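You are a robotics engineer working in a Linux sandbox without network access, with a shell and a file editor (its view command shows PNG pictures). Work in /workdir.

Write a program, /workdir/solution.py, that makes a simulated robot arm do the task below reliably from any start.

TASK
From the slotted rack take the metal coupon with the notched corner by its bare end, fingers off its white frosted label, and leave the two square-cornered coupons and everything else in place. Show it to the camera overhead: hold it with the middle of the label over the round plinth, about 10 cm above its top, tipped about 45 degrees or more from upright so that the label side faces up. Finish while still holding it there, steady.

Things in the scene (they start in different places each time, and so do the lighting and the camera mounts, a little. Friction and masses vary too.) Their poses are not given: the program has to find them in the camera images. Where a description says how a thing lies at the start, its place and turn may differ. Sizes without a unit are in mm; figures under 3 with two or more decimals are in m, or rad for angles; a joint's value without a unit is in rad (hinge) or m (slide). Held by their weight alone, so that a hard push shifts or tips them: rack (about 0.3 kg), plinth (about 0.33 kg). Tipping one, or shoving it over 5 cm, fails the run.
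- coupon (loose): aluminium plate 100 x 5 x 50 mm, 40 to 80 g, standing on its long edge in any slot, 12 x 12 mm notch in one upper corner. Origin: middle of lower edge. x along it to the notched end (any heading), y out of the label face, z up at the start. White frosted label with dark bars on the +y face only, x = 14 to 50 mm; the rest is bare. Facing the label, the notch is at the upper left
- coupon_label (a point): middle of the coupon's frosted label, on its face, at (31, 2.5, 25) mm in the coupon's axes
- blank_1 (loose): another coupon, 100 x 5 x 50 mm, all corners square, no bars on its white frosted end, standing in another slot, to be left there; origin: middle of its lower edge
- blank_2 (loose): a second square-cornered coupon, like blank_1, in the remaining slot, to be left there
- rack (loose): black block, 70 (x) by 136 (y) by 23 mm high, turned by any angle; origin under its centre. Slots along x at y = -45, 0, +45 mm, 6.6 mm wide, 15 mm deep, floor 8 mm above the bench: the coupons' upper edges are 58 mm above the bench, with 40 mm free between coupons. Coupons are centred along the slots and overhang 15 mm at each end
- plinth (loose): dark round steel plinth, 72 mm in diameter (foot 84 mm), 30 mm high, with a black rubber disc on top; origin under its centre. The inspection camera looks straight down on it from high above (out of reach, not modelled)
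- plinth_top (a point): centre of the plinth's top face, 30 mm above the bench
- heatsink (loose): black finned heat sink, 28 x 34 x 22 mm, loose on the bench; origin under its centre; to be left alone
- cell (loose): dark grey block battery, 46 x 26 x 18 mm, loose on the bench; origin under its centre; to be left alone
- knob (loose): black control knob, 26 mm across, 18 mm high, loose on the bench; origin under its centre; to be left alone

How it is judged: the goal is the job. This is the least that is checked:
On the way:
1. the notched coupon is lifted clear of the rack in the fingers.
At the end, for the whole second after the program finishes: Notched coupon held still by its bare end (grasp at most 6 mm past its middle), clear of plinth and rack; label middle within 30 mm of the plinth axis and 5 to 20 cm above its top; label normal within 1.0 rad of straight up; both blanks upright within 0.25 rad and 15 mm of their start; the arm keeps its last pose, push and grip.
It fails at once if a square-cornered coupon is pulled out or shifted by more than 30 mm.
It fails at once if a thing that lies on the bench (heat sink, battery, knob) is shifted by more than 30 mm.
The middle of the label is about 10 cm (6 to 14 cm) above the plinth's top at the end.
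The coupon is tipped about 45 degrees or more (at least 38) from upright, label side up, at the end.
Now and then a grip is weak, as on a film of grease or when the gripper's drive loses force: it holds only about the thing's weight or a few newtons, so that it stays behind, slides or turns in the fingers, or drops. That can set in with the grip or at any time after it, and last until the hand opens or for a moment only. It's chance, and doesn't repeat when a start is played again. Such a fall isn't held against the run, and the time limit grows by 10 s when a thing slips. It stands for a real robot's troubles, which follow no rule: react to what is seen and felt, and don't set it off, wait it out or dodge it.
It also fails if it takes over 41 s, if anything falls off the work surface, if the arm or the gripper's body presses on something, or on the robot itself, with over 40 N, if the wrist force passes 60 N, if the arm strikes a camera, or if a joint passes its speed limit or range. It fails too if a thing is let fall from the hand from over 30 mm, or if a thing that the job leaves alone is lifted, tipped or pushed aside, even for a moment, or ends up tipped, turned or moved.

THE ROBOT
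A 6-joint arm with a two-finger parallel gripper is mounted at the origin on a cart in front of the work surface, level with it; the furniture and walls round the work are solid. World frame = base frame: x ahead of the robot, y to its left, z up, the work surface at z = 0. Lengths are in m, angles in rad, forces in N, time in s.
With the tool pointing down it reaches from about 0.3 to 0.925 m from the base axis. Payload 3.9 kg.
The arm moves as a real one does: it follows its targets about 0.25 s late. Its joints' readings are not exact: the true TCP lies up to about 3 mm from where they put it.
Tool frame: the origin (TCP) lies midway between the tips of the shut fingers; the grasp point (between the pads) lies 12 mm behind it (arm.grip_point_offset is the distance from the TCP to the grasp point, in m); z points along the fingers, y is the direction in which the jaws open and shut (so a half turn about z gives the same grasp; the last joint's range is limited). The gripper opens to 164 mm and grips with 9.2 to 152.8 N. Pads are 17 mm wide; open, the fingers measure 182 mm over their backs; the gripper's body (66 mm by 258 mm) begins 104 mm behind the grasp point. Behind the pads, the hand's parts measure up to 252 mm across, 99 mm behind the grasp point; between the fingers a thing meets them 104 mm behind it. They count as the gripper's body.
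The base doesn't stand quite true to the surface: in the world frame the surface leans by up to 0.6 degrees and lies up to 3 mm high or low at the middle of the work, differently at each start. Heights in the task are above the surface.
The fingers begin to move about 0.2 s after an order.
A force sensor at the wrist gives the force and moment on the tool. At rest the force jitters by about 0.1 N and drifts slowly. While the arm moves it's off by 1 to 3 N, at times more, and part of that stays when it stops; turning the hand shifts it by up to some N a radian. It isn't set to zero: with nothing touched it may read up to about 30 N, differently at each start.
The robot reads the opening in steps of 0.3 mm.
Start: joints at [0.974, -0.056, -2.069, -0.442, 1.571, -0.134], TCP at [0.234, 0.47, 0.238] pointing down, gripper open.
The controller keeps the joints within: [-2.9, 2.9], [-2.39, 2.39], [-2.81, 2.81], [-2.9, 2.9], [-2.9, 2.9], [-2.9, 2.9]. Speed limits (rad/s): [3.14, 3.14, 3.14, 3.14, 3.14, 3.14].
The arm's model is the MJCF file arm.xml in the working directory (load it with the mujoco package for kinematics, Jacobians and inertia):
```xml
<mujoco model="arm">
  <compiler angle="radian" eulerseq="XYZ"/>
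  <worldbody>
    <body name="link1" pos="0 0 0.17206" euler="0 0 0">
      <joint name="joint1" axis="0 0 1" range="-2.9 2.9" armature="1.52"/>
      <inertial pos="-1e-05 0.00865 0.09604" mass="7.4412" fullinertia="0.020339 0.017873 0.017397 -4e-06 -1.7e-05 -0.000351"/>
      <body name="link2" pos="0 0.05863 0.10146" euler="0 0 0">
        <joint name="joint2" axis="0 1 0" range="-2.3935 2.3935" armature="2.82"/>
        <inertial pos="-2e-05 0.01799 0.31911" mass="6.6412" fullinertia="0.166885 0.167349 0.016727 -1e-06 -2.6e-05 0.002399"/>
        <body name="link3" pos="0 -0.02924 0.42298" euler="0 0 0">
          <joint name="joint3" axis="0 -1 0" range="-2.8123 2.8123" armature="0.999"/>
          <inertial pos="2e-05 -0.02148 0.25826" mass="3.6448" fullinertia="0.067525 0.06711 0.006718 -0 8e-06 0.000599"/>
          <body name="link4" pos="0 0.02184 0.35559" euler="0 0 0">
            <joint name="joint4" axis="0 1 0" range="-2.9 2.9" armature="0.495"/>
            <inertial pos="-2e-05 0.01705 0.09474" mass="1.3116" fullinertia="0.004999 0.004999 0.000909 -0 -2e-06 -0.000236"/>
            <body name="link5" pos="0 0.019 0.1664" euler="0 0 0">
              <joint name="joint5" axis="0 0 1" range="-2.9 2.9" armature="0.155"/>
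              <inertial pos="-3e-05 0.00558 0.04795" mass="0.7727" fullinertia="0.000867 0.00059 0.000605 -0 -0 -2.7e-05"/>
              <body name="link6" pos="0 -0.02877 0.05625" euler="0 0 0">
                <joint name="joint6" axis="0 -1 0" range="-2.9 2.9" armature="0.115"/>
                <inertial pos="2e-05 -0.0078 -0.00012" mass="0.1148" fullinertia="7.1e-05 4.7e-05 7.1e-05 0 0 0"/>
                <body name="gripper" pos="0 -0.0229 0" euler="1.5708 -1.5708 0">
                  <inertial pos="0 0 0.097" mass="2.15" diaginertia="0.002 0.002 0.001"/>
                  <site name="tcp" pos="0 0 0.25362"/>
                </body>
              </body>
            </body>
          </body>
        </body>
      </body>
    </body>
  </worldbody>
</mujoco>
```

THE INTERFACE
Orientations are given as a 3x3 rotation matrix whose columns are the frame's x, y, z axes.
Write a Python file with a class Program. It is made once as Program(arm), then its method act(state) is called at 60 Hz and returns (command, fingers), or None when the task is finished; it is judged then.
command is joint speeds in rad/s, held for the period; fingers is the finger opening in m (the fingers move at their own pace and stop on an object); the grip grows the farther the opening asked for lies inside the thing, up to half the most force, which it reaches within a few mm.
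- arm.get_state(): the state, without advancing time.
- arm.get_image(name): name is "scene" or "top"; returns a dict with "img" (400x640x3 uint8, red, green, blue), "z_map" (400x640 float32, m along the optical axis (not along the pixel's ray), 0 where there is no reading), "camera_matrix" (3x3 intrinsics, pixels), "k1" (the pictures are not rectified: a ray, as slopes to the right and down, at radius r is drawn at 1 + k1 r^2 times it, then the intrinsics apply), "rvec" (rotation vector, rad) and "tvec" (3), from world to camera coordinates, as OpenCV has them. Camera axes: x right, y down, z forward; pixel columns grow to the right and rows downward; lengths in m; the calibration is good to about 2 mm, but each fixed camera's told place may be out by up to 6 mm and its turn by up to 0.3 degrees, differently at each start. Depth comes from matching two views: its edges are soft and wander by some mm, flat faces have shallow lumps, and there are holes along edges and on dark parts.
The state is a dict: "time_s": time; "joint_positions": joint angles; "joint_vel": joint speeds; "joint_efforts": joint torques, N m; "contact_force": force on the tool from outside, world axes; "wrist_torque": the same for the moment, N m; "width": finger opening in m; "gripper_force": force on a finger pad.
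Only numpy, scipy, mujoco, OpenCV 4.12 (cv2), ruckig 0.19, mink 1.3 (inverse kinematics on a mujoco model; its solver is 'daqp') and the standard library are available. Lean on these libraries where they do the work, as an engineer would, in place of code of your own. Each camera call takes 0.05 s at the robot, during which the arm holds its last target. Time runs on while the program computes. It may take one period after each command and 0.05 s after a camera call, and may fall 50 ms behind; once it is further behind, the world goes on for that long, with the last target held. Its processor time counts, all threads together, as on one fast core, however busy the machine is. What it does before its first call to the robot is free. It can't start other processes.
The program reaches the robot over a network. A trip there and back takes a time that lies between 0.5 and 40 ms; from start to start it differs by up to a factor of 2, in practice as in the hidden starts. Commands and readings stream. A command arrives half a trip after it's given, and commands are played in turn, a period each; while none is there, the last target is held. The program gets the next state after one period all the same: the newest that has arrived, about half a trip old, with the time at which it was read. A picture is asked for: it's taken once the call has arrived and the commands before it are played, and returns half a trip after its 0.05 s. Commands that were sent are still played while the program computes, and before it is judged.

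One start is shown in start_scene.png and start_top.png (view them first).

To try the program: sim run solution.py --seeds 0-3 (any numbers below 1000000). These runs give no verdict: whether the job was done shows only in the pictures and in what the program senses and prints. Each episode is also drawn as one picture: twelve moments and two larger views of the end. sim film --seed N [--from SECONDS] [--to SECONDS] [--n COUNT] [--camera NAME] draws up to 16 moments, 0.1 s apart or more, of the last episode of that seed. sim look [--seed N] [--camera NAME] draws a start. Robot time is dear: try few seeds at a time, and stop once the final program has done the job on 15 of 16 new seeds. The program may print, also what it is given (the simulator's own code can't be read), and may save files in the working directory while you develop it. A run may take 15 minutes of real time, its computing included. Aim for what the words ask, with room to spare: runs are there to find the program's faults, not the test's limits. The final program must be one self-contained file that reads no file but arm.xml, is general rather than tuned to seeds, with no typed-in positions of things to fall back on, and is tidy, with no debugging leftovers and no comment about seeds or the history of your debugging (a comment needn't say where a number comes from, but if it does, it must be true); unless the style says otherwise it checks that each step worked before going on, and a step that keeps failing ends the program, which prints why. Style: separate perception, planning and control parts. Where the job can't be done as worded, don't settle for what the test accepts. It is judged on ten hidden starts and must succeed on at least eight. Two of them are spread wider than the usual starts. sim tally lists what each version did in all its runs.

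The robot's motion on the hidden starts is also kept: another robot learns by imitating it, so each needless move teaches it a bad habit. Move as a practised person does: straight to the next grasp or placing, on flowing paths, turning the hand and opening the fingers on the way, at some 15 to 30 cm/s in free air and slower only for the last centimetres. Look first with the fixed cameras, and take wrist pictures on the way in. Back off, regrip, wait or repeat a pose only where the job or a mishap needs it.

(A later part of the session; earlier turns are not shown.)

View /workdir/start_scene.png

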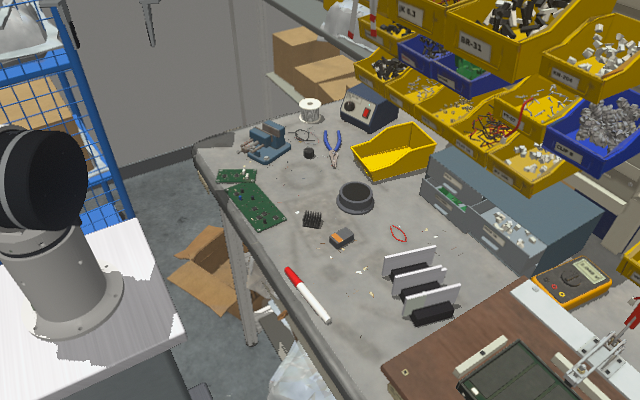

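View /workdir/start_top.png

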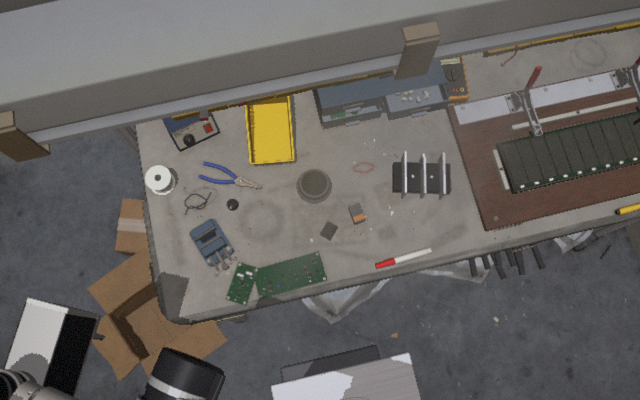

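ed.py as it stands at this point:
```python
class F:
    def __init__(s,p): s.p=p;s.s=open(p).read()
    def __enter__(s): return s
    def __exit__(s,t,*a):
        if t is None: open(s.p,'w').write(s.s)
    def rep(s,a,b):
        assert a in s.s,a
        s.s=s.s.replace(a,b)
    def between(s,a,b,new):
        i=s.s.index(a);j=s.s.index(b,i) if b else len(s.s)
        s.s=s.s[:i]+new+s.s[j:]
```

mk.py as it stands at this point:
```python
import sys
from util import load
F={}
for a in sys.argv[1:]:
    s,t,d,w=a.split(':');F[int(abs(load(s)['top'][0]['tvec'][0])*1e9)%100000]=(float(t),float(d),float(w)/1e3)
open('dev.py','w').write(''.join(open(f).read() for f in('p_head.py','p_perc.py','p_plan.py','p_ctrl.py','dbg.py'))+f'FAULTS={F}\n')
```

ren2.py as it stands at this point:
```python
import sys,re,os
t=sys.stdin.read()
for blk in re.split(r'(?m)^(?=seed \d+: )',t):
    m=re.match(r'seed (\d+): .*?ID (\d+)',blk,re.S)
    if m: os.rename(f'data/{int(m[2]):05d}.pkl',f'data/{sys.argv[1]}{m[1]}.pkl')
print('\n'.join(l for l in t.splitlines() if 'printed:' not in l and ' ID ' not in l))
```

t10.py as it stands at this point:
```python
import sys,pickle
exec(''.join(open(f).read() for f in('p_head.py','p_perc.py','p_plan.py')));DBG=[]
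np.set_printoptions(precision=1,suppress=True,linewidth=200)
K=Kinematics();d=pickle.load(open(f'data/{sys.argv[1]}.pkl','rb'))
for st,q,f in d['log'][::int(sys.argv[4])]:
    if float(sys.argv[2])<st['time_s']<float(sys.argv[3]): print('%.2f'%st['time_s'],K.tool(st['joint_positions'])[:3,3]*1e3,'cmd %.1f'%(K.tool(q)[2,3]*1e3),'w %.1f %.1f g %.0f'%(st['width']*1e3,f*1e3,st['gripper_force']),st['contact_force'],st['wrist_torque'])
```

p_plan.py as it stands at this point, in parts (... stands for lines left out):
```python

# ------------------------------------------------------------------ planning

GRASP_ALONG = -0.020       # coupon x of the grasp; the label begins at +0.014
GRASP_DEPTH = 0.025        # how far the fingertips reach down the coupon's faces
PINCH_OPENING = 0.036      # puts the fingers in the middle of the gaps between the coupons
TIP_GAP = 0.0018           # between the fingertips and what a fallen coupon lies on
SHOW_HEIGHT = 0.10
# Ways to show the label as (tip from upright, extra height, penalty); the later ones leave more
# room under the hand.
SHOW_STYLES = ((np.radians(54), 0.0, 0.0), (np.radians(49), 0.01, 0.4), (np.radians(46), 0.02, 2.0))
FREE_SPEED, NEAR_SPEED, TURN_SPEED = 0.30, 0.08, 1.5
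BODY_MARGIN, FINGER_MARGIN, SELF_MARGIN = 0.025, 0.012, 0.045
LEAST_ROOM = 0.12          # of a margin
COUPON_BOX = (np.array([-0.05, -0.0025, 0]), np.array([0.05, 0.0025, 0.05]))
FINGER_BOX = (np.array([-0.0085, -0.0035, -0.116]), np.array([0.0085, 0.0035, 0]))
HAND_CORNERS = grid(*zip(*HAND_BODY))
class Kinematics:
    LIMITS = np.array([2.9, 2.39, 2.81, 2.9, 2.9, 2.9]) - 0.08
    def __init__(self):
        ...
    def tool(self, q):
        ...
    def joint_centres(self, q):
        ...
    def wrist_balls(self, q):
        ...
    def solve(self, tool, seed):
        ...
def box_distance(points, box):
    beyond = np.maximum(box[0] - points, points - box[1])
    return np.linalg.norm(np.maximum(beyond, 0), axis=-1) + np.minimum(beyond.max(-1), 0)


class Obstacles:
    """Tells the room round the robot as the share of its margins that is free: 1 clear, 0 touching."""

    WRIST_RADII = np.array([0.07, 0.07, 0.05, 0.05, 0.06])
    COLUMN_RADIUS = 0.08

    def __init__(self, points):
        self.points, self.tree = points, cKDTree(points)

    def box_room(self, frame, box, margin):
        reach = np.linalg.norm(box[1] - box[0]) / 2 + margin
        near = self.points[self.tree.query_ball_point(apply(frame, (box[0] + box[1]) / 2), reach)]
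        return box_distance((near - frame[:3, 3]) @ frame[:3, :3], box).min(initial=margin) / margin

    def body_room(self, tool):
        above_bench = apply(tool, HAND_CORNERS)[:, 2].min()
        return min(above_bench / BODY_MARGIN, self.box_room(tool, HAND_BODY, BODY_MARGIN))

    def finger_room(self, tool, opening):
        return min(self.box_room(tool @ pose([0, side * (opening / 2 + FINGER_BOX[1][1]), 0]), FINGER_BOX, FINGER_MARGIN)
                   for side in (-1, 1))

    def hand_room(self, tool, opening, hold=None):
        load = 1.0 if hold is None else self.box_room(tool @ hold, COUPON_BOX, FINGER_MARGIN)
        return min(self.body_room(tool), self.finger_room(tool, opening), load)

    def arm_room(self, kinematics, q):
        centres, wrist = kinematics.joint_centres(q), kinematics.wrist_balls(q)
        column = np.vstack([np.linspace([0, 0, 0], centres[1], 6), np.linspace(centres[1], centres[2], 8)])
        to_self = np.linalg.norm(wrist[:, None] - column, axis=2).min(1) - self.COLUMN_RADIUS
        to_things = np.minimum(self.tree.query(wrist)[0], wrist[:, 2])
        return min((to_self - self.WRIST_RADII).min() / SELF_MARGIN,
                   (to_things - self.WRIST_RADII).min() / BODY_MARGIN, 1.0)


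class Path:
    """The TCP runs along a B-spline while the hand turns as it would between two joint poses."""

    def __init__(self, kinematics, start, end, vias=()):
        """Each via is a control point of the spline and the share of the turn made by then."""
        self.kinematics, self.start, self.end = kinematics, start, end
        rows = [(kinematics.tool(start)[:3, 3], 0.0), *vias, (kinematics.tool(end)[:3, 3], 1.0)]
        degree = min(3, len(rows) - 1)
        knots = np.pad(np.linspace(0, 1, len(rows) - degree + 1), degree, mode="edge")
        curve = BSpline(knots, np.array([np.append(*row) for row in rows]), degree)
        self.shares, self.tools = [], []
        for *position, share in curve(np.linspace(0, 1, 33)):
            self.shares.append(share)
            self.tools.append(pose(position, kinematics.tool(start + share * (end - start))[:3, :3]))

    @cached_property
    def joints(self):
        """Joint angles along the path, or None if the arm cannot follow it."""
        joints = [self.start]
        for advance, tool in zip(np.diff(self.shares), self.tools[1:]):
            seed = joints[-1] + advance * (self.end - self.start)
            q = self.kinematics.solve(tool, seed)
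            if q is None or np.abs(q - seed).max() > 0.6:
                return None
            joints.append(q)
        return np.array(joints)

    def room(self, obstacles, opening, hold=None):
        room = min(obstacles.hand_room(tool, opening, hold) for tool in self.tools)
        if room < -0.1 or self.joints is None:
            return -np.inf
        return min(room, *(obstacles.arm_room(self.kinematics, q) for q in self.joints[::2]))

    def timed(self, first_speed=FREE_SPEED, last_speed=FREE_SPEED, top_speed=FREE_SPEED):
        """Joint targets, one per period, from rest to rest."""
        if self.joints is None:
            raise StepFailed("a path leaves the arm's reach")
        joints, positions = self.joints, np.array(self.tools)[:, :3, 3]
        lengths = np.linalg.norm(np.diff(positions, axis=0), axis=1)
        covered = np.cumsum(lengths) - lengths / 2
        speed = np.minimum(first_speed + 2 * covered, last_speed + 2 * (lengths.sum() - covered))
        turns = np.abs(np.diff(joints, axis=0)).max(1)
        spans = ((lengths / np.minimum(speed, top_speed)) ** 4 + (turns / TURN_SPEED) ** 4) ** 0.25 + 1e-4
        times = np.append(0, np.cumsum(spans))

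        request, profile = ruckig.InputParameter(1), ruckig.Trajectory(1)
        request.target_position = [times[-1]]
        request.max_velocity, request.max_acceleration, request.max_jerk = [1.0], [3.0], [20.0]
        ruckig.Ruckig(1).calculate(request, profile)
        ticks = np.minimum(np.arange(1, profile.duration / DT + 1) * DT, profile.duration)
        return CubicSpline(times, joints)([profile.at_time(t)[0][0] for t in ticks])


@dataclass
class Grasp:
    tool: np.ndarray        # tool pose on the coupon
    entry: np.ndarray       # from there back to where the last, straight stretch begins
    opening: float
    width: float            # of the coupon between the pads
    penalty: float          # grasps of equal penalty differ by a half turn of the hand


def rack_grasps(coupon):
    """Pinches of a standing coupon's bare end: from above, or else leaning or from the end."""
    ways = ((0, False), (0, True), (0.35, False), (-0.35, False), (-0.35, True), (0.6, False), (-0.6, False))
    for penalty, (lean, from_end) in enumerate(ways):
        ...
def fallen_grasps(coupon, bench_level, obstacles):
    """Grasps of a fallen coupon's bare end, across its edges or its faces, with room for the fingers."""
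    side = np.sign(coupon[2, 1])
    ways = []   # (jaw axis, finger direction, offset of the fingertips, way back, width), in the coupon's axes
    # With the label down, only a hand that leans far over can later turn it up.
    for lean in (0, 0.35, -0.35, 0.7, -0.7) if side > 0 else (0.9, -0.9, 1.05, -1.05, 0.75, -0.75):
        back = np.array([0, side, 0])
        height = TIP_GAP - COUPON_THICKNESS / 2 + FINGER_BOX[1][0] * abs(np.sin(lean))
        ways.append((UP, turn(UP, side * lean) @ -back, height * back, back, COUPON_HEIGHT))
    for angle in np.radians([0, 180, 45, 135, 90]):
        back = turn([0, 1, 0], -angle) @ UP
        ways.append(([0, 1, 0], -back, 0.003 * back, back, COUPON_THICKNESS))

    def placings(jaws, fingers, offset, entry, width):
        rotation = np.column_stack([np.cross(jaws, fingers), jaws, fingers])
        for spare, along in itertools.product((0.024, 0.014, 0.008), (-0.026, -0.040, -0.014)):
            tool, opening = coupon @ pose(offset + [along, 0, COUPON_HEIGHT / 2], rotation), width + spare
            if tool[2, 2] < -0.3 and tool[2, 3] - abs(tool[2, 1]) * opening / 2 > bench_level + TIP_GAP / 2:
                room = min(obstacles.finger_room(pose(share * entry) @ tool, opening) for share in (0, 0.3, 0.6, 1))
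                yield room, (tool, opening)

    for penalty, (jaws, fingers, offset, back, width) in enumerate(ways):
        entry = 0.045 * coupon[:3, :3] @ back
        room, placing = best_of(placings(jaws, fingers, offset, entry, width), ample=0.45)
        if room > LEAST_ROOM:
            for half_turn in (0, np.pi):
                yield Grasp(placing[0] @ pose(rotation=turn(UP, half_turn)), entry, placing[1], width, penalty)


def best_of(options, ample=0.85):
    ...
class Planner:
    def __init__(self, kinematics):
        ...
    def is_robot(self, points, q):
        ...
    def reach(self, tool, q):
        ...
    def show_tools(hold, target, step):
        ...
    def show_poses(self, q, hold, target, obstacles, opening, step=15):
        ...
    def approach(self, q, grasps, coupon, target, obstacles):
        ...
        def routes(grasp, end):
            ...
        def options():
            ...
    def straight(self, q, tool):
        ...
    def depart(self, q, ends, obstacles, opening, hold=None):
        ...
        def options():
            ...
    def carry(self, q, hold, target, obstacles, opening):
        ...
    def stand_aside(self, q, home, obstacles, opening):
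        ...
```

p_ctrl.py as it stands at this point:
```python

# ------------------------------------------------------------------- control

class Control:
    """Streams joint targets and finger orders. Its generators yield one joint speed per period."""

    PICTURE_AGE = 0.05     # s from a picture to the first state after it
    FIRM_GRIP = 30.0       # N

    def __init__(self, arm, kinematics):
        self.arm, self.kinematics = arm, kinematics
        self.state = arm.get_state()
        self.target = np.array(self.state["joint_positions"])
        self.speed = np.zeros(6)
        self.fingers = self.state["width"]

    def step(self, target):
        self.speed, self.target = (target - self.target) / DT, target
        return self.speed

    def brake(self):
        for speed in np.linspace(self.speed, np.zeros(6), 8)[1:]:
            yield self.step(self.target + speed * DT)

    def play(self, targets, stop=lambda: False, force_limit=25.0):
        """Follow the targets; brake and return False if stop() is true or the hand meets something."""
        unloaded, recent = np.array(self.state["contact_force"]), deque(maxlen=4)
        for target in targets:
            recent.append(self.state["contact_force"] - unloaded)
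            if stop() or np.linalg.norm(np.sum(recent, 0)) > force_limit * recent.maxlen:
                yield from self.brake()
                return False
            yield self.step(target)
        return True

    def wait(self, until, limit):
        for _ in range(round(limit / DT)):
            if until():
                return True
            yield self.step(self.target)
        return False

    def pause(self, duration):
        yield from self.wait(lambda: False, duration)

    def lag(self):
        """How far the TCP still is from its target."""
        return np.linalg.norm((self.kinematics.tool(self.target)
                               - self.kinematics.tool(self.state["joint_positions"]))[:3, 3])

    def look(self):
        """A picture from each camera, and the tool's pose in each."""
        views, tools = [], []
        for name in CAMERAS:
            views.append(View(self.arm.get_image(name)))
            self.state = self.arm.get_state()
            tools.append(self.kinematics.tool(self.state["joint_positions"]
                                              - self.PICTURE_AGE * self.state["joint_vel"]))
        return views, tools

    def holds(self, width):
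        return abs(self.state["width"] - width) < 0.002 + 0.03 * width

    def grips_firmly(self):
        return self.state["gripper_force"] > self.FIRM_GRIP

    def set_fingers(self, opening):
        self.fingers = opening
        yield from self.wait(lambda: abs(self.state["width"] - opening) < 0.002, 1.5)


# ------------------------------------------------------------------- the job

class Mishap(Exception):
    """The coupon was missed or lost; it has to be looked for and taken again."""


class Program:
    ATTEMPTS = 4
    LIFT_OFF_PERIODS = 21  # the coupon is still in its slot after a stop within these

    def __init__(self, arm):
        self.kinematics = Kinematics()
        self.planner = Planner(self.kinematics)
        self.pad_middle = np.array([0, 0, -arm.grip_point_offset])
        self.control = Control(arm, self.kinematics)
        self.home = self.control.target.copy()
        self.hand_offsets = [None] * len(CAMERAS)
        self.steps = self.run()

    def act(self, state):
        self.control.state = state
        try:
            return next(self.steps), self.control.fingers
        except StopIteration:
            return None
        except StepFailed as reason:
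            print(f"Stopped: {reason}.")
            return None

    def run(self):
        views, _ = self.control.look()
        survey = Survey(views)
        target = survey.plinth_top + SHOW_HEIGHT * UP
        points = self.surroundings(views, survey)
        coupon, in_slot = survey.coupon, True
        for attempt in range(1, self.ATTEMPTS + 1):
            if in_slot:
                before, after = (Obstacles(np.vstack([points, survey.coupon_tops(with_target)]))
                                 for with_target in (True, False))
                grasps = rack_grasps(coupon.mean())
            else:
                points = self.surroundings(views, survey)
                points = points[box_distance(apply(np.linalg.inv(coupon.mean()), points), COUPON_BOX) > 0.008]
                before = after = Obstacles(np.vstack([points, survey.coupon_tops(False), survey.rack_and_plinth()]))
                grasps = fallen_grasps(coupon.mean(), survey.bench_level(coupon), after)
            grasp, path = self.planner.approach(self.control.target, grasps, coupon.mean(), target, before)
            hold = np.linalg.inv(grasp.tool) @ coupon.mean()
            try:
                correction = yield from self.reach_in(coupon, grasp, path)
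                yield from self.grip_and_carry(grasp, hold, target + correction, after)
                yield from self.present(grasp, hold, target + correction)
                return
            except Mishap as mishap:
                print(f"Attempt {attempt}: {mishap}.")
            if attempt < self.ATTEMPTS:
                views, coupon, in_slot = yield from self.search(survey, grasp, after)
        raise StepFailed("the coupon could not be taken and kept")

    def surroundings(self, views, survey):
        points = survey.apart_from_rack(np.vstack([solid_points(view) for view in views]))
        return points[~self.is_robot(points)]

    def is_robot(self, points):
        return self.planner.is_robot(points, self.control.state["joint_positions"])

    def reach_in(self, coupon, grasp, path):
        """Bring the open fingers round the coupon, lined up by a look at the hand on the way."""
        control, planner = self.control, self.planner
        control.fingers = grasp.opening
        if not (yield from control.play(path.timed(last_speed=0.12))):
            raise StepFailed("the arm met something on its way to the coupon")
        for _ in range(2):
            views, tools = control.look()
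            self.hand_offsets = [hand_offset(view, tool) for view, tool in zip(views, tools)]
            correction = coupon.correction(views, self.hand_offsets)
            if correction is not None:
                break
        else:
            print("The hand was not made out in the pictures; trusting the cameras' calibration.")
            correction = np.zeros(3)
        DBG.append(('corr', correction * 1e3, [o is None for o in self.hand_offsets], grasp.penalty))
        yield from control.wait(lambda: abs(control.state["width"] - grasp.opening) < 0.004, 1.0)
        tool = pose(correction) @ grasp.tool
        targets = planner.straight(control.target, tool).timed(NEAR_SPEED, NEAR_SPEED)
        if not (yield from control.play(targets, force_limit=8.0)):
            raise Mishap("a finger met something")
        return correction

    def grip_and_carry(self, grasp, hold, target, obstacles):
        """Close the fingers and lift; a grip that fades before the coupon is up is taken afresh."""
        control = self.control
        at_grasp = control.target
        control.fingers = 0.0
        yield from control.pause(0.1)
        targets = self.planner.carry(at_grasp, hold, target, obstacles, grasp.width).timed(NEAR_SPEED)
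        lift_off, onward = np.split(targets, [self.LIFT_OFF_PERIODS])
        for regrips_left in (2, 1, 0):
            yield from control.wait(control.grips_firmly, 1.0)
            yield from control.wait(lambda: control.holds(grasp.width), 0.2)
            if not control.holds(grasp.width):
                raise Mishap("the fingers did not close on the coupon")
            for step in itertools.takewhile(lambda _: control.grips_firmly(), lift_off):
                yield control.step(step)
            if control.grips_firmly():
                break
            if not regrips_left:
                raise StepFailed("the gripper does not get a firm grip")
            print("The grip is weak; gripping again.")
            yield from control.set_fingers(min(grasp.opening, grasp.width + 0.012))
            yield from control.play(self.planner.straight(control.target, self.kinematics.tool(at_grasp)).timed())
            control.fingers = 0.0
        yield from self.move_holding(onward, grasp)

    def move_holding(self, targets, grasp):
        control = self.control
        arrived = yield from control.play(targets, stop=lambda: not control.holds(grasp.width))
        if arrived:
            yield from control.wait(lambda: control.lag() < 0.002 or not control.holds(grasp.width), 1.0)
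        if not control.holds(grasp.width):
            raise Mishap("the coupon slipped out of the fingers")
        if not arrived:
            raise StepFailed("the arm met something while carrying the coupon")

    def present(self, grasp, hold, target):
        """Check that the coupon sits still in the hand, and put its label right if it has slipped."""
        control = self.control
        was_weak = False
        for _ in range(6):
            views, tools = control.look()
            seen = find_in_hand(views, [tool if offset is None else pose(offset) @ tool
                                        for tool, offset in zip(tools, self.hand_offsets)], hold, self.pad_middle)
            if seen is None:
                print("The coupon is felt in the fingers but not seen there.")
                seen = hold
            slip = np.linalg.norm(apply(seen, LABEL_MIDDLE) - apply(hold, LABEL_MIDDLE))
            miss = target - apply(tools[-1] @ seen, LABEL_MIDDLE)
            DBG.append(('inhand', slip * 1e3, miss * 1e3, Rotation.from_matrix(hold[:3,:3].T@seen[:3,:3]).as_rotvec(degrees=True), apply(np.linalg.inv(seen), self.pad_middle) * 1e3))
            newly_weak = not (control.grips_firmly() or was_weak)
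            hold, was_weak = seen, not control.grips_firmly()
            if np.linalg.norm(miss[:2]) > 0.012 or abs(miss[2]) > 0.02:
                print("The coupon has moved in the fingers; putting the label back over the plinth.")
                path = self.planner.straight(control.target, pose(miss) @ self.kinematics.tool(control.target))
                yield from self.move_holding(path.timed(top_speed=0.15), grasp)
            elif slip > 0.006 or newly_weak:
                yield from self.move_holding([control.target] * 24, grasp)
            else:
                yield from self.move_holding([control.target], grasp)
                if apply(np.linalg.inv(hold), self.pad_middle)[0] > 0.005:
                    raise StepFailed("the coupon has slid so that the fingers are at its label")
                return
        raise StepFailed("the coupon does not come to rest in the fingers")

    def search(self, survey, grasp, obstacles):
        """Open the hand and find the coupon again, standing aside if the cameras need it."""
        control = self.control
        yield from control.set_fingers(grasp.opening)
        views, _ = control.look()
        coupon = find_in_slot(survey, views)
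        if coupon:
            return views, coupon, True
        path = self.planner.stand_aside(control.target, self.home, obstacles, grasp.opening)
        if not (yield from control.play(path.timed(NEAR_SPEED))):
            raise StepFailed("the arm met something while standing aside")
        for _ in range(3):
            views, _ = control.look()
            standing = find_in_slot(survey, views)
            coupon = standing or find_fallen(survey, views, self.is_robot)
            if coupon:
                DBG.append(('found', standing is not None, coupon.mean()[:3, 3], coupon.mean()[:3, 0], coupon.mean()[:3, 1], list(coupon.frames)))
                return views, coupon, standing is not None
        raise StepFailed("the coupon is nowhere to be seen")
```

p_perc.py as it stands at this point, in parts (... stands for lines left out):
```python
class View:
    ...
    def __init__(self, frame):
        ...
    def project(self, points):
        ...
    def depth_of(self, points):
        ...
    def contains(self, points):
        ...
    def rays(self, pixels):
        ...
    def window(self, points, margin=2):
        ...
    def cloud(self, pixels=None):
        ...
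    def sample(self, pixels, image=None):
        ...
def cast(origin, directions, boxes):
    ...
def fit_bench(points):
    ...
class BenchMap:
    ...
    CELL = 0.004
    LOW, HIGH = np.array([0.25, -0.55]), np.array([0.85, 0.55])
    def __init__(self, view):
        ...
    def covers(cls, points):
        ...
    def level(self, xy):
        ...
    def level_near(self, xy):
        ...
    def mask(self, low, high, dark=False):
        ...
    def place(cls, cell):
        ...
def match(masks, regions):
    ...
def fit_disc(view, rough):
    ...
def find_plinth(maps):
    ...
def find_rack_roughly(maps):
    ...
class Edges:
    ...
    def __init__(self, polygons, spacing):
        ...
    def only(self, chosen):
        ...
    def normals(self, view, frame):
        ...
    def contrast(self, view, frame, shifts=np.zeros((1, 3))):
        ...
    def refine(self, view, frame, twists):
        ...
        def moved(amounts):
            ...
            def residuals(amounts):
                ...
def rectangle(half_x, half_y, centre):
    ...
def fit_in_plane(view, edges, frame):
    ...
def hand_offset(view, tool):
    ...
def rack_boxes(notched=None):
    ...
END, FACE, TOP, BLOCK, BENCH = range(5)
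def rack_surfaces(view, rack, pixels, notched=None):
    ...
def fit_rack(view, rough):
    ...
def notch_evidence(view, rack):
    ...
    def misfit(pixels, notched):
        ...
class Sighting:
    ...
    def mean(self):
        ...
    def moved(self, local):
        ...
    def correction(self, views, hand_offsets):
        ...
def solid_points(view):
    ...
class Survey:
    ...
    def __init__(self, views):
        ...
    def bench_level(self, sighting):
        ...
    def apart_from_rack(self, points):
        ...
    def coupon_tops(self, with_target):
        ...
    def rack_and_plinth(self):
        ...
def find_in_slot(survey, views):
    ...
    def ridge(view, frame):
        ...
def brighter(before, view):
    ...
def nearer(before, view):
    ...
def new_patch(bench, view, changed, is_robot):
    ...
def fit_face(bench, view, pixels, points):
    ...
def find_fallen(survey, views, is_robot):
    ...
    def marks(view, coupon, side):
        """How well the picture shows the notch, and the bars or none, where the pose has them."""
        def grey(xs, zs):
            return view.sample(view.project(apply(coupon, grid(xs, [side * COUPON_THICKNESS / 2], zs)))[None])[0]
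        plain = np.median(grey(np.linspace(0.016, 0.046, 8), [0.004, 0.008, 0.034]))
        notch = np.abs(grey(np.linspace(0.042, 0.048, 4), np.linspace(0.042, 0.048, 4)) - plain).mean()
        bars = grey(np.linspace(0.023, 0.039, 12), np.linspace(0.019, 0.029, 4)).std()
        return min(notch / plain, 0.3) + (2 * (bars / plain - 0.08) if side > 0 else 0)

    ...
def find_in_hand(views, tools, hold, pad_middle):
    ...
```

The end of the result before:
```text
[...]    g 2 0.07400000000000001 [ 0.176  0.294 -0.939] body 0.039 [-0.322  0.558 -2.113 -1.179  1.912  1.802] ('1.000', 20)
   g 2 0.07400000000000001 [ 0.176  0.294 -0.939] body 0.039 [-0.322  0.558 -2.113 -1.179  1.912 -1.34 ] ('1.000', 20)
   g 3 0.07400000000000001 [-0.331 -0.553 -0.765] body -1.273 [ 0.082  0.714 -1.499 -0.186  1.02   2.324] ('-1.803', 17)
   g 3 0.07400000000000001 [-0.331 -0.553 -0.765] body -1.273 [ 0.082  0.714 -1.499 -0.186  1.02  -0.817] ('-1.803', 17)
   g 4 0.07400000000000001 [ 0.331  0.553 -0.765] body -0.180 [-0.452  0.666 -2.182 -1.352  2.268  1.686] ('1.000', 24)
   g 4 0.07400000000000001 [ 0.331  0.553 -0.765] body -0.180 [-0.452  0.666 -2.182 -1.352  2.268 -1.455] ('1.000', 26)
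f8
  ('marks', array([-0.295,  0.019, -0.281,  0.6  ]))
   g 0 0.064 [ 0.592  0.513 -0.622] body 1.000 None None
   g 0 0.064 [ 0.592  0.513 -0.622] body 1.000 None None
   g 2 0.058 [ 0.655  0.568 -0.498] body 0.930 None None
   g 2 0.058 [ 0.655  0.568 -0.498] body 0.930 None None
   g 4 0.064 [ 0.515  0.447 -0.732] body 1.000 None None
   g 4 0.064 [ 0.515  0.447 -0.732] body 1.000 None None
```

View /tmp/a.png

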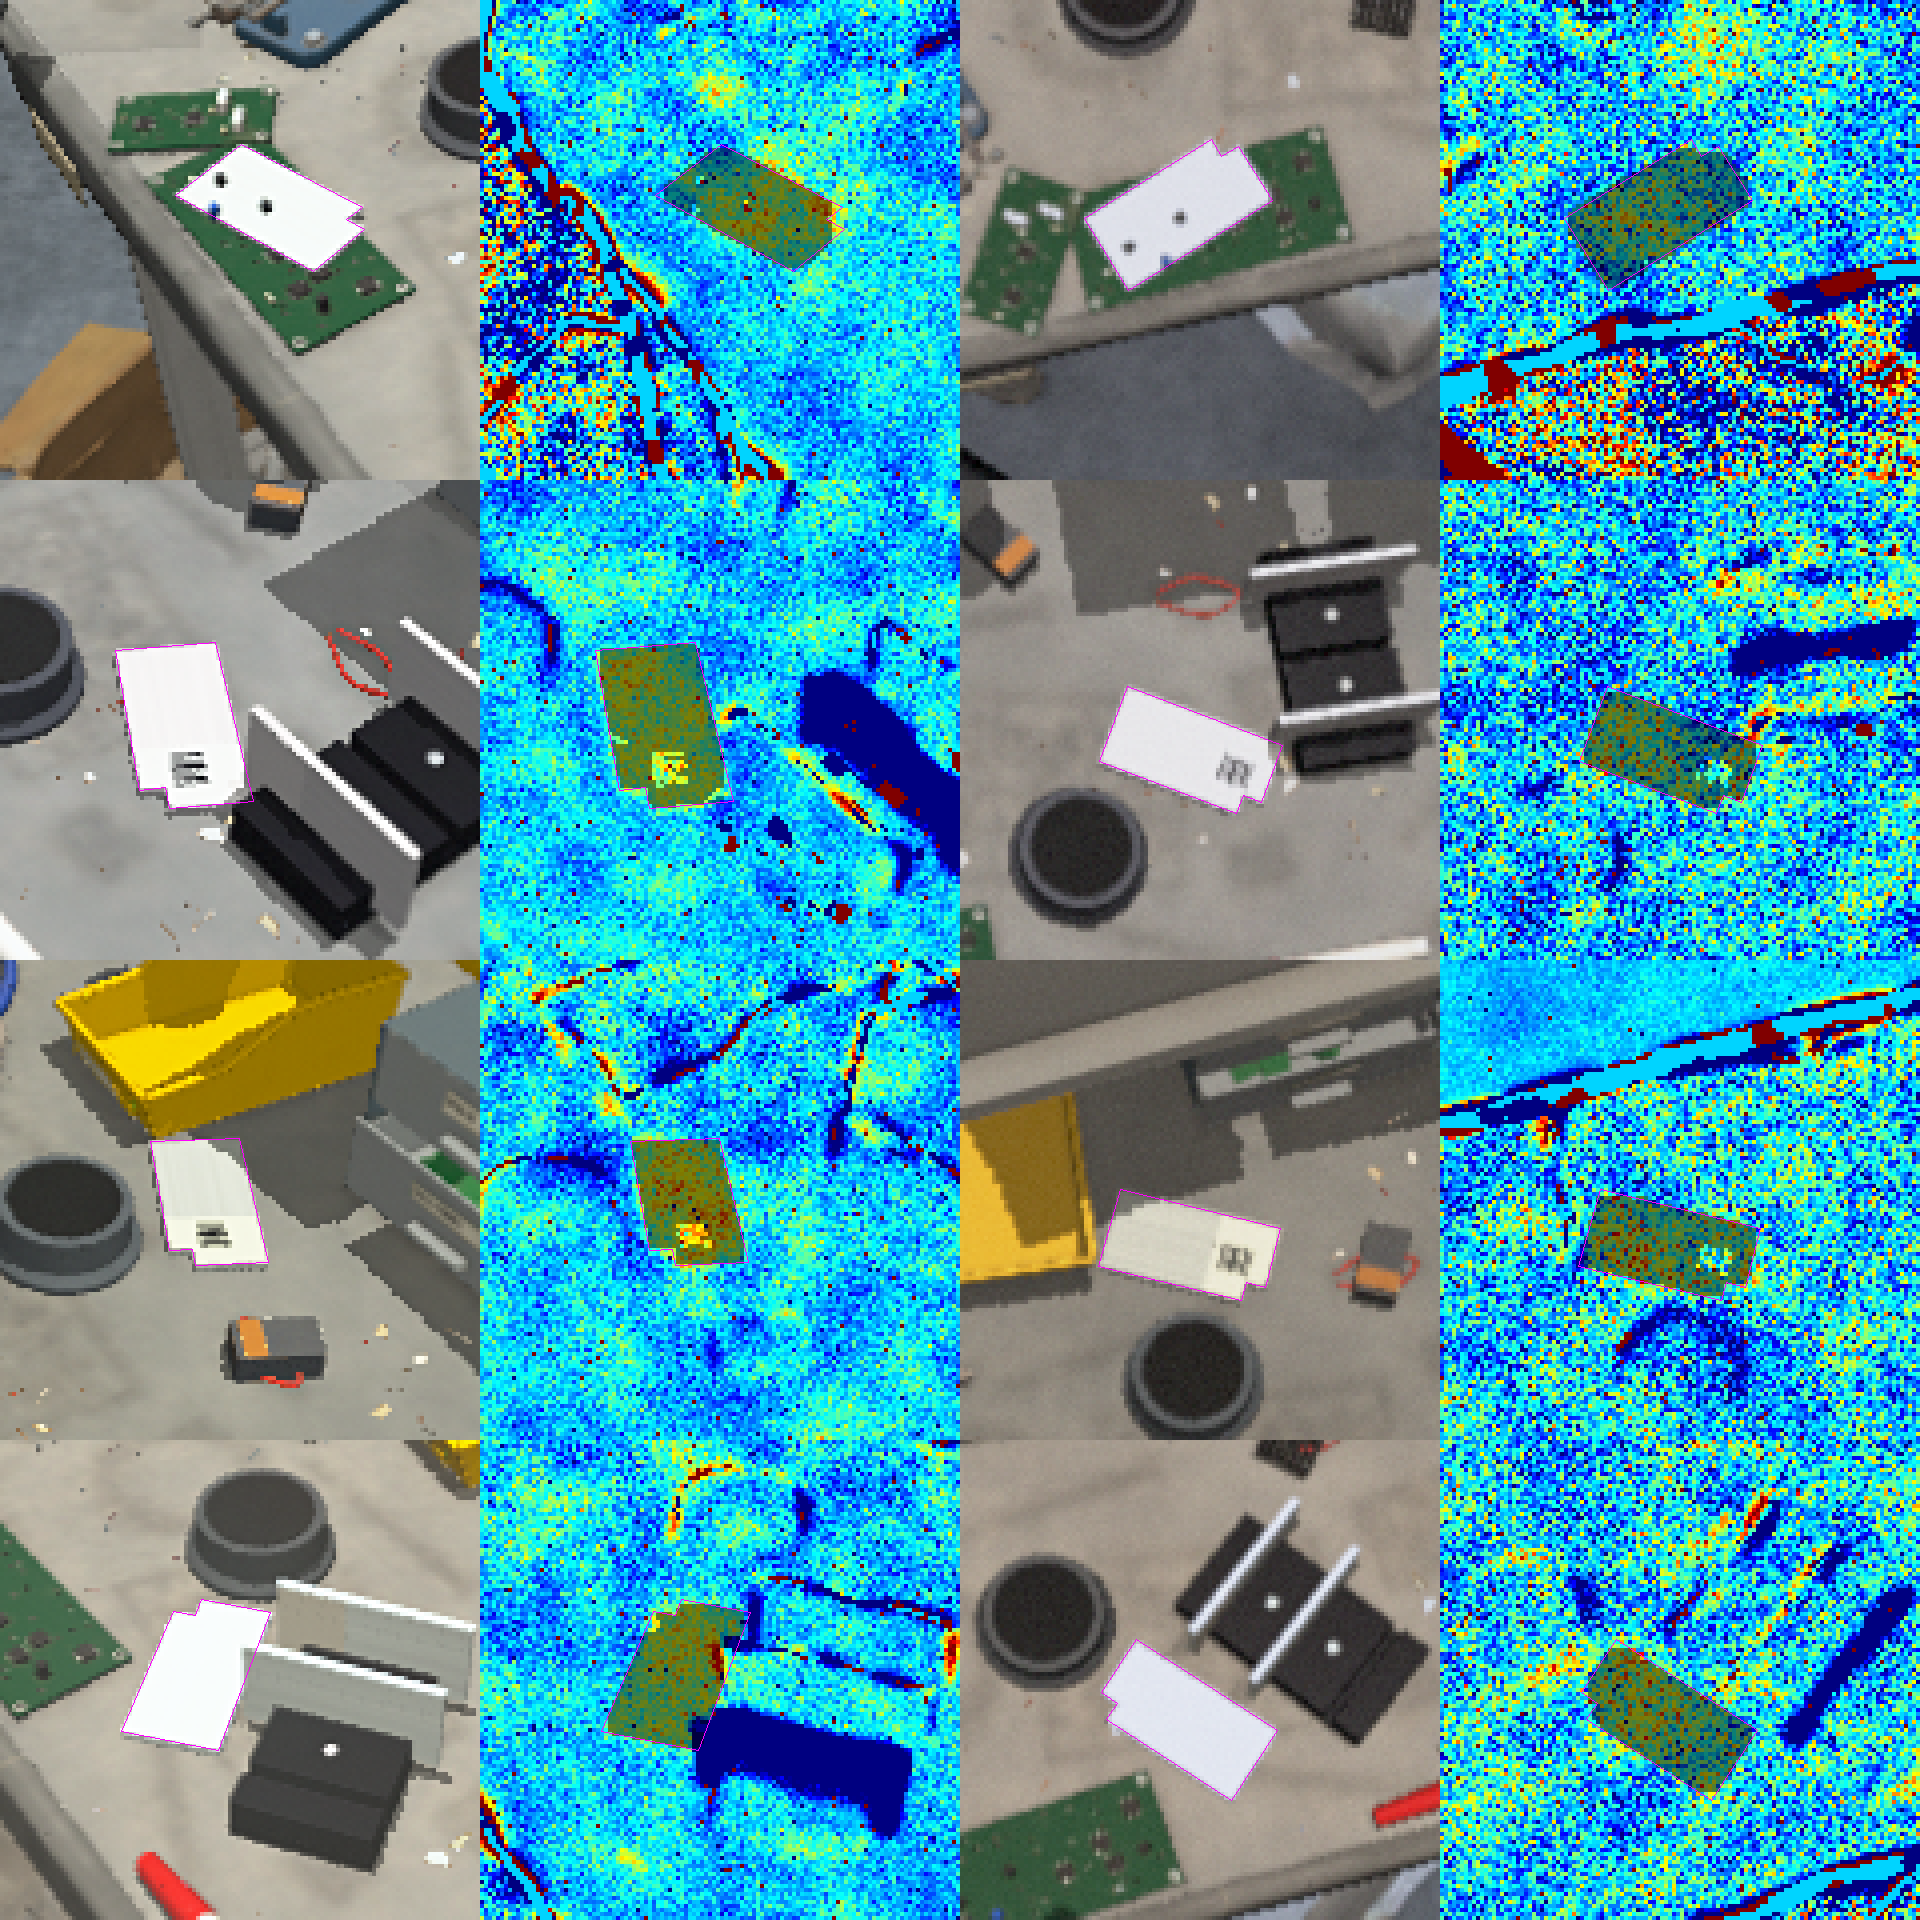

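```bash
cd /workdir; python - <<'E'
from ed import F
with F('p_plan.py') as f:
    f.rep("TIP_GAP = 0.0018 ","TIP_GAP = 0.0012 ")
    f.rep("(0.9, -0.9, 1.05, -1.05, 0.75, -0.75)","(1.0, -1.0, 0.85, -0.85)")
    f.rep('''differ by a half turn of the hand
''','''differ by a half turn of the hand

    @property
    def closed(self):
        """The opening to ask for: a full squeeze on the faces, a mild one on the thin edges."""
        return 0.0 if self.width == COUPON_THICKNESS else self.width - 0.003
''')
with F('p_ctrl.py') as f:
    f.rep("control.fingers = 0.0","control.fingers = grasp.closed")
    f.rep("FIRM_GRIP = 30.0 ","FIRM_GRIP = 12.0 ")
    f.rep("0.002 + 0.03 * width","0.0015 + 0.1 * width")
with F('p_perc.py') as f:
    f.rep("np.linspace(0.019, 0.029, 4)).std()","np.linspace(0.019, 0.029, 4))")
    f.rep("(2 * (bars / plain - 0.08) if side > 0 else 0)","(2 * (0.9 - np.percentile(bars, 35) / plain) if side > 0 else 0)")
E
python t6.py f5:3 f9:3 f1:3 f8:3 f4:2 f0:3 f7:3 f3:3| grep marks; python mk.py 5:1.7:0.5:9 9:1.45:0.5:9 11:1.5:0.5:9 6:1.4:0.5:9; sim run dev.py --seeds 5,6,9,11 | python ren2.py g | grep -v -e patch -e fit -e notch
```

```text
  ('marks', array([-0.268,  0.048, -0.356,  0.6  ]))
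  ('marks', array([ 1.666,  0.6  , -0.368,  0.028]))
  ('marks', array([1.946, 0.035, 0.218, 0.044], dtype=float32))
  ('marks', array([-0.375,  0.019, -0.368,  0.6  ]))
  ('marks', array([1.569, 0.142, 0.206, 0.03 ], dtype=float32))
  ('marks', array([-2.506,  0.317,  1.61 ,  0.027], dtype=float32))
  ('marks', array([-0.338,  0.051, -0.355,  0.6  ]))
  ('marks', array([-0.34 ,  0.057, -0.328,  0.545], dtype=float32))
seed 5: ran (12.12 s, 0.85 s of it while the program computed)
  peaks (forces smoothed over 0.04 s; joint_speed as a share of its limit): {'wrist_N': 2.07, 'joint_speed': 0.46}
    Attempt 1: the coupon slipped out of the fingers.
    Stopped: there is no free way to the coupon.
    approach room 1.0
    corr [-1.14  2.85  4.65] [False, False] 1
    depart room 1.0
    fault (1.7, 0.5, 0.009)
    depart room 1.0
    marks [-0.31  0.06 -0.36  0.6 ]
    found False [0.45 0.1  0.  ] [0.75 0.66 0.  ] [ 0.  0. -1.] [0, 1]
    approach room -inf
    end w 35.9 f 0.0 q [ 0.77 -0.08 -2.08 -0.42  1.62 -0.27]
seed 6: stopped at 13.64 s: the arm or the gripper's body pressed on something with over 40 N (gripper body/arm wrist3 on small_vice_c0) (13.64 s, 0.72 s of it while the program computed)
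  peaks (forces smoothed over 0.04 s; joint_speed as a share of its limit): {'wrist_N': 43.95, 'joint_speed': 0.35}
    Attempt 1: the coupon slipped out of the fingers.
seed 9: ran (20.0 s, 0.92 s of it while the program computed)
  peaks (forces smoothed over 0.04 s; joint_speed as a share of its limit): {'wrist_N': 4.46, 'joint_speed': 0.42}
    Attempt 1: the coupon slipped out of the fingers.
    The grip is weak; gripping again.
    The grip is weak; gripping again.
    Stopped: the gripper does not get a firm grip.
    approach room 1.0
    corr [-1.56  1.03  0.73] [False, False] 0
    depart room 1.0
    fault (1.45, 0.5, 0.009)
    depart room 1.0
    marks [-0.37  0.6  -0.35  0.03]
    found False [ 0.55 -0.06  0.  ] [-0.83 -0.55 -0.  ] [ 0.  0. -1.] [0, 1]
    approach room 0.197788050111007
    corr [-1.94  0.67  2.2 ] [False, False] 3
    depart room 0.7201204194474565
    end w 47.2 f 10.2 q [-0.62  1.16 -2.46 -2.44  2.35 -1.05]
seed 11: ran (11.68 s, 0.68 s of it while the program computed)
  peaks (forces smoothed over 0.04 s; joint_speed as a share of its limit): {'wrist_N': 3.15, 'joint_speed': 0.36}
    Attempt 1: the coupon slipped out of the fingers.
    Stopped: there is no free way to the coupon.
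    approach room 1.0
    corr [4.73 2.71 1.08] [False, False] 0
    depart room 1.0
    fault (1.5, 0.5, 0.009)
    depart room 1.0
    marks [-0.16  0.3   1.08  0.3 ]
    found False [0.61 0.03 0.02] [ 0.17  0.98 -0.09] [ 0.51 -0.01  0.86] [0]
    approach room -inf
    end w 35.9 f 0.0 q [ 0.73 -0.07 -2.09 -0.46  1.53 -0.26]
seed 5 drawn, picture: /workdir/pics/film_71_5.png
seed 6 drawn, picture: /workdir/pics/film_71_6.png
seed 9 drawn, picture: /workdir/pics/film_71_9.png
seed 11 drawn, picture: /workdir/pics/film_71_11.png
4 run
```

View /workdir/pics/film_71_6.png

```bash
cd /workdir; python t10.py g9 14.5 17 6 | cut -c1-110;  python t6.py g5:3 g11:3 g9:3| grep ' g '
```

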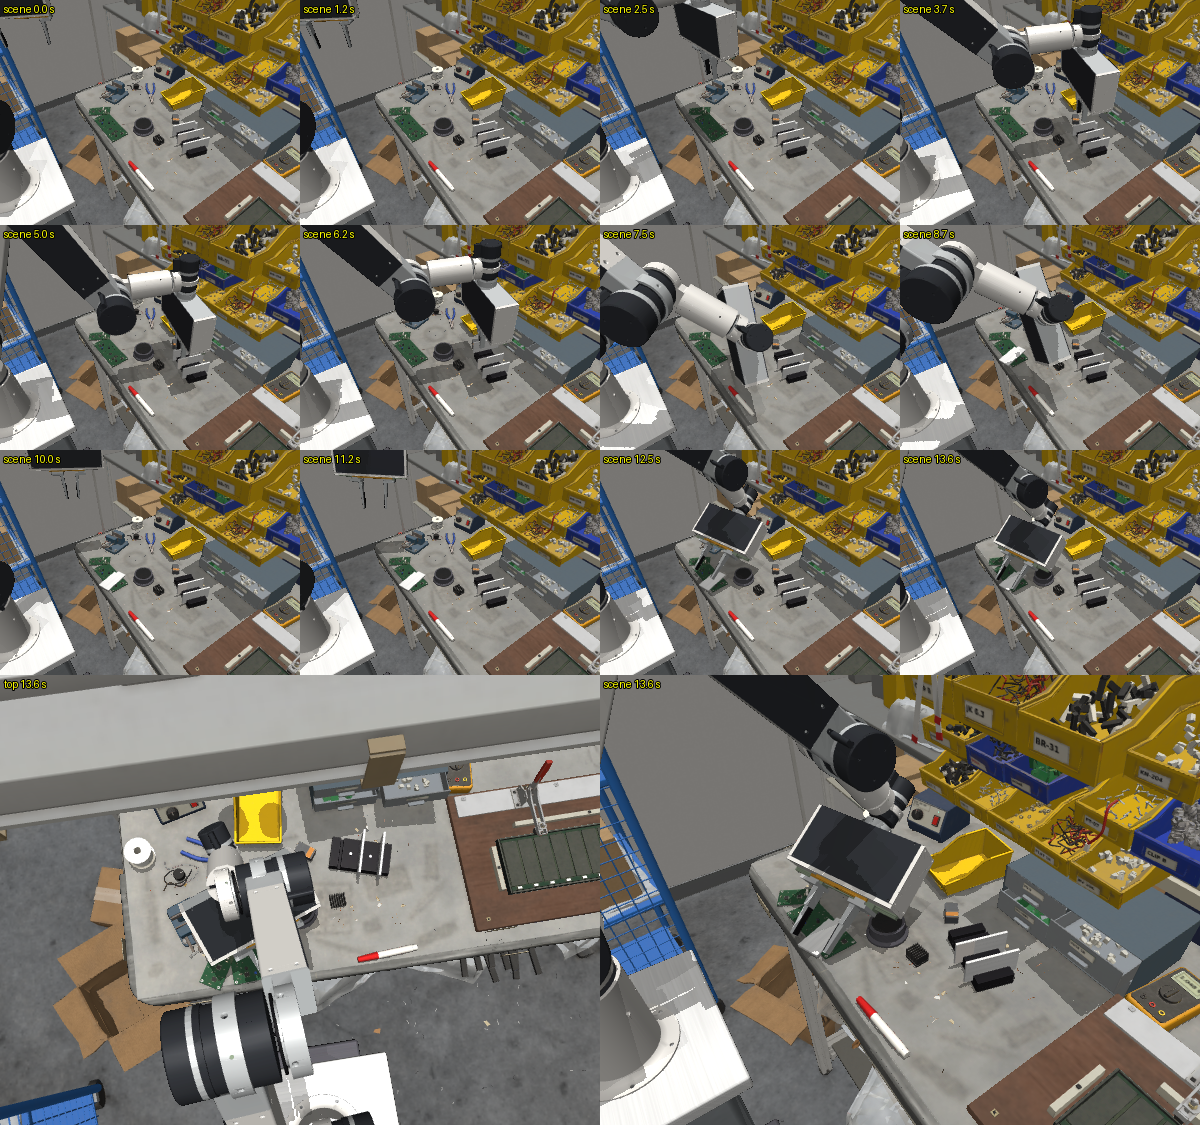

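```text
14.60 [581.1 -65.7  10.9] cmd 9.6 w 71.6 47.0 g 0 [-2.8 -2.2 -3.8] [-1.   1.5  0. ]
14.70 [581.1 -65.7  10.4] cmd 9.6 w 59.1 47.0 g 0 [-2.7 -2.2 -3.9] [-1.   1.5  0. ]
14.80 [581.1 -65.7  10.2] cmd 9.6 w 48.7 47.0 g 1 [-3.  -2.1 -3.8] [-1.   1.5  0.1]
14.90 [581.2 -65.6  10.4] cmd 9.6 w 47.2 47.0 g 3 [-2.9 -2.6 -1.6] [-0.9  1.2  0. ]
15.00 [581.2 -65.6  10.3] cmd 9.6 w 47.2 47.0 g 3 [-3.2 -2.5 -0.9] [-0.8  1.1 -0. ]
15.10 [581.2 -65.6  10.3] cmd 9.6 w 47.2 47.0 g 4 [-3.2 -2.5 -0.8] [-0.8  1.  -0. ]
15.20 [581.2 -65.6  10.3] cmd 9.6 w 47.2 47.0 g 4 [-3.1 -2.5 -0.4] [-0.7  0.9 -0. ]
15.30 [581.2 -65.6  10.2] cmd 9.6 w 47.2 47.0 g 4 [-2.7 -2.6  0. ] [-0.7  0.8 -0. ]
15.40 [581.1 -65.6  10.2] cmd 9.6 w 47.2 47.0 g 4 [-2.6 -2.6  0.2] [-0.7  0.8 -0.1]
15.50 [581.1 -65.6  10.2] cmd 9.6 w 47.2 47.0 g 4 [-2.6 -2.7  0.3] [-0.7  0.7 -0.1]
15.60 [581.1 -65.6  10.2] cmd 9.6 w 47.2 62.0 g 4 [-2.5 -2.6  0.5] [-0.7  0.7 -0.1]
15.70 [581.1 -65.6  10.2] cmd 9.6 w 47.2 62.0 g 4 [-2.7 -2.8  0.5] [-0.7  0.7 -0.1]
15.80 [581.1 -65.6  10.1] cmd 9.6 w 48.7 62.0 g 0 [-2.9 -1.4 -2.6] [-0.9  1.4  0.1]
15.90 [580.9 -65.8   9.6] cmd 9.6 w 59.1 62.0 g 0 [-2.7 -2.  -3.9] [-1.   1.5  0.1]
16.00 [580.9 -65.8   9.5] cmd 9.6 w 61.8 62.0 g 0 [-2.8 -2.  -3.6] [-1.   1.5  0. ]
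16.10 [580.9 -65.8   9.5] cmd 9.6 w 62.1 62.0 g 0 [-2.8 -1.8 -4. ] [-1.   1.5  0. ]
16.20 [580.9 -65.8   9.5] cmd 9.6 w 62.1 47.0 g 0 [-2.9 -2.1 -3.8] [-1.   1.5  0.1]
16.30 [580.9 -65.8   9.5] cmd 9.6 w 62.1 47.0 g 0 [-2.8 -1.7 -4. ] [-1.   1.5  0. ]
16.40 [580.9 -65.8   9.5] cmd 9.6 w 57.0 47.0 g 0 [-2.9 -2.2 -3.7] [-1.   1.5  0. ]
16.50 [580.9 -65.8   9.5] cmd 9.6 w 48.4 47.0 g 5 [-2.7 -2.  -3.9] [-1.   1.5  0.1]
16.60 [580.9 -65.8   9.5] cmd 9.6 w 47.2 47.0 g 10 [-2.7 -2.  -3.8] [-1.   1.5  0. ]
16.70 [580.9 -65.8   9.5] cmd 9.6 w 47.2 47.0 g 10 [-2.7 -2.1 -4.1] [-1.   1.5  0. ]
16.80 [580.9 -65.8   9.5] cmd 9.6 w 47.2 47.0 g 10 [-2.8 -2.1 -3.8] [-1.   1.5  0. ]
16.90 [580.9 -65.8   9.5] cmd 9.6 w 47.2 47.0 g 10 [-2.8 -2.1 -3.8] [-1.   1.5  0. ]
   g 0 0.07400000000000001 [ 0.63   0.557 -0.54 ] body 1.000 None None
   g 0 0.07400000000000001 [ 0.63   0.557 -0.54 ] body 1.000 None None
   g 1 0.064 [-0.63  -0.557 -0.54 ] body -0.913 None None
   g 1 0.064 [-0.63  -0.557 -0.54 ] body -0.913 [ 0.311  0.62  -1.615  0.295  1.226 -0.233] ('1.000', 2)
   g 2 0.07400000000000001 [ 0.563  0.498 -0.66 ] body 1.000 None None
   g 2 0.07400000000000001 [ 0.563  0.498 -0.66 ] body 1.000 None None
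   g 3 0.064 [-0.563 -0.498 -0.66 ] body -0.396 None None
   g 3 0.064 [-0.563 -0.498 -0.66 ] body -0.396 [ 0.293  0.501 -1.781  0.09   1.252 -0.295] ('1.000', 0)
   g 1 0.064 [-0.417  0.345 -0.841] body -1.261 [-0.238  0.709 -1.373  0.013  1.81  -1.582] ('-1.733', 15)
   g 1 0.064 [-0.417  0.345 -0.841] body -1.261 [-0.238  0.709 -1.373  0.013  1.81   1.56 ] ('-1.733', 12)
   g 3 0.064 [-0.276  0.639 -0.718] body -1.271 [-0.366  0.709 -1.446  0.012  2.091 -1.711] ('-1.313', 13)
   g 3 0.064 [-0.276  0.639 -0.718] body -1.271 [-0.366  0.709 -1.446  0.012  2.091  1.431] ('-1.313', 12)
   g 8 0.013000000000000001 [ 0.719  0.556 -0.417] body -2.352 [-0.678  1.379 -2.353 -2.63   2.656 -2.299] ('-0.452', 11)
   g 8 0.013000000000000001 [ 0.719  0.556 -0.417] body -2.352 [-0.678  1.379 -2.353 -2.63   2.656  0.842] ('-0.451', 11)
   g 0 0.07400000000000001 [-0.702 -0.464 -0.54 ] body -0.662 [ 0.007  0.911 -1.058  0.519  1.093 -0.339] ('-1.762', 1)
   g 0 0.07400000000000001 [-0.702 -0.464 -0.54 ] body -0.662 [ 0.007  0.911 -1.057  0.519  1.093  2.803] ('-1.762', 14)
   g 1 0.07400000000000001 [ 0.702  0.464 -0.54 ] body 0.050 [-0.68   1.186 -2.474 -2.528  2.502 -1.042] ('1.000', 8)
   g 1 0.07400000000000001 [ 0.702  0.464 -0.54 ] body 0.050 [-0.68   1.186 -2.474 -2.528  2.502  2.1  ] ('1.000', 2)
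   g 2 0.07400000000000001 [-0.627 -0.415 -0.66 ] body -1.277 [-0.013  0.78  -1.282  0.264  1.135 -0.422] ('-1.858', 0)
   g 2 0.07400000000000001 [-0.627 -0.415 -0.66 ] body -1.277 [-0.013  0.78  -1.282  0.264  1.135  2.72 ] ('-1.858', 11)
   g 3 0.07400000000000001 [ 0.627  0.415 -0.66 ] body 0.871 [-0.619  1.007 -2.517 -2.342  2.348 -1.043] ('1.000', 2)
   g 3 0.07400000000000001 [ 0.627  0.415 -0.66 ] body 0.871 [-0.619  1.007 -2.517 -2.342  2.348  2.098] ('1.000', 0)
```

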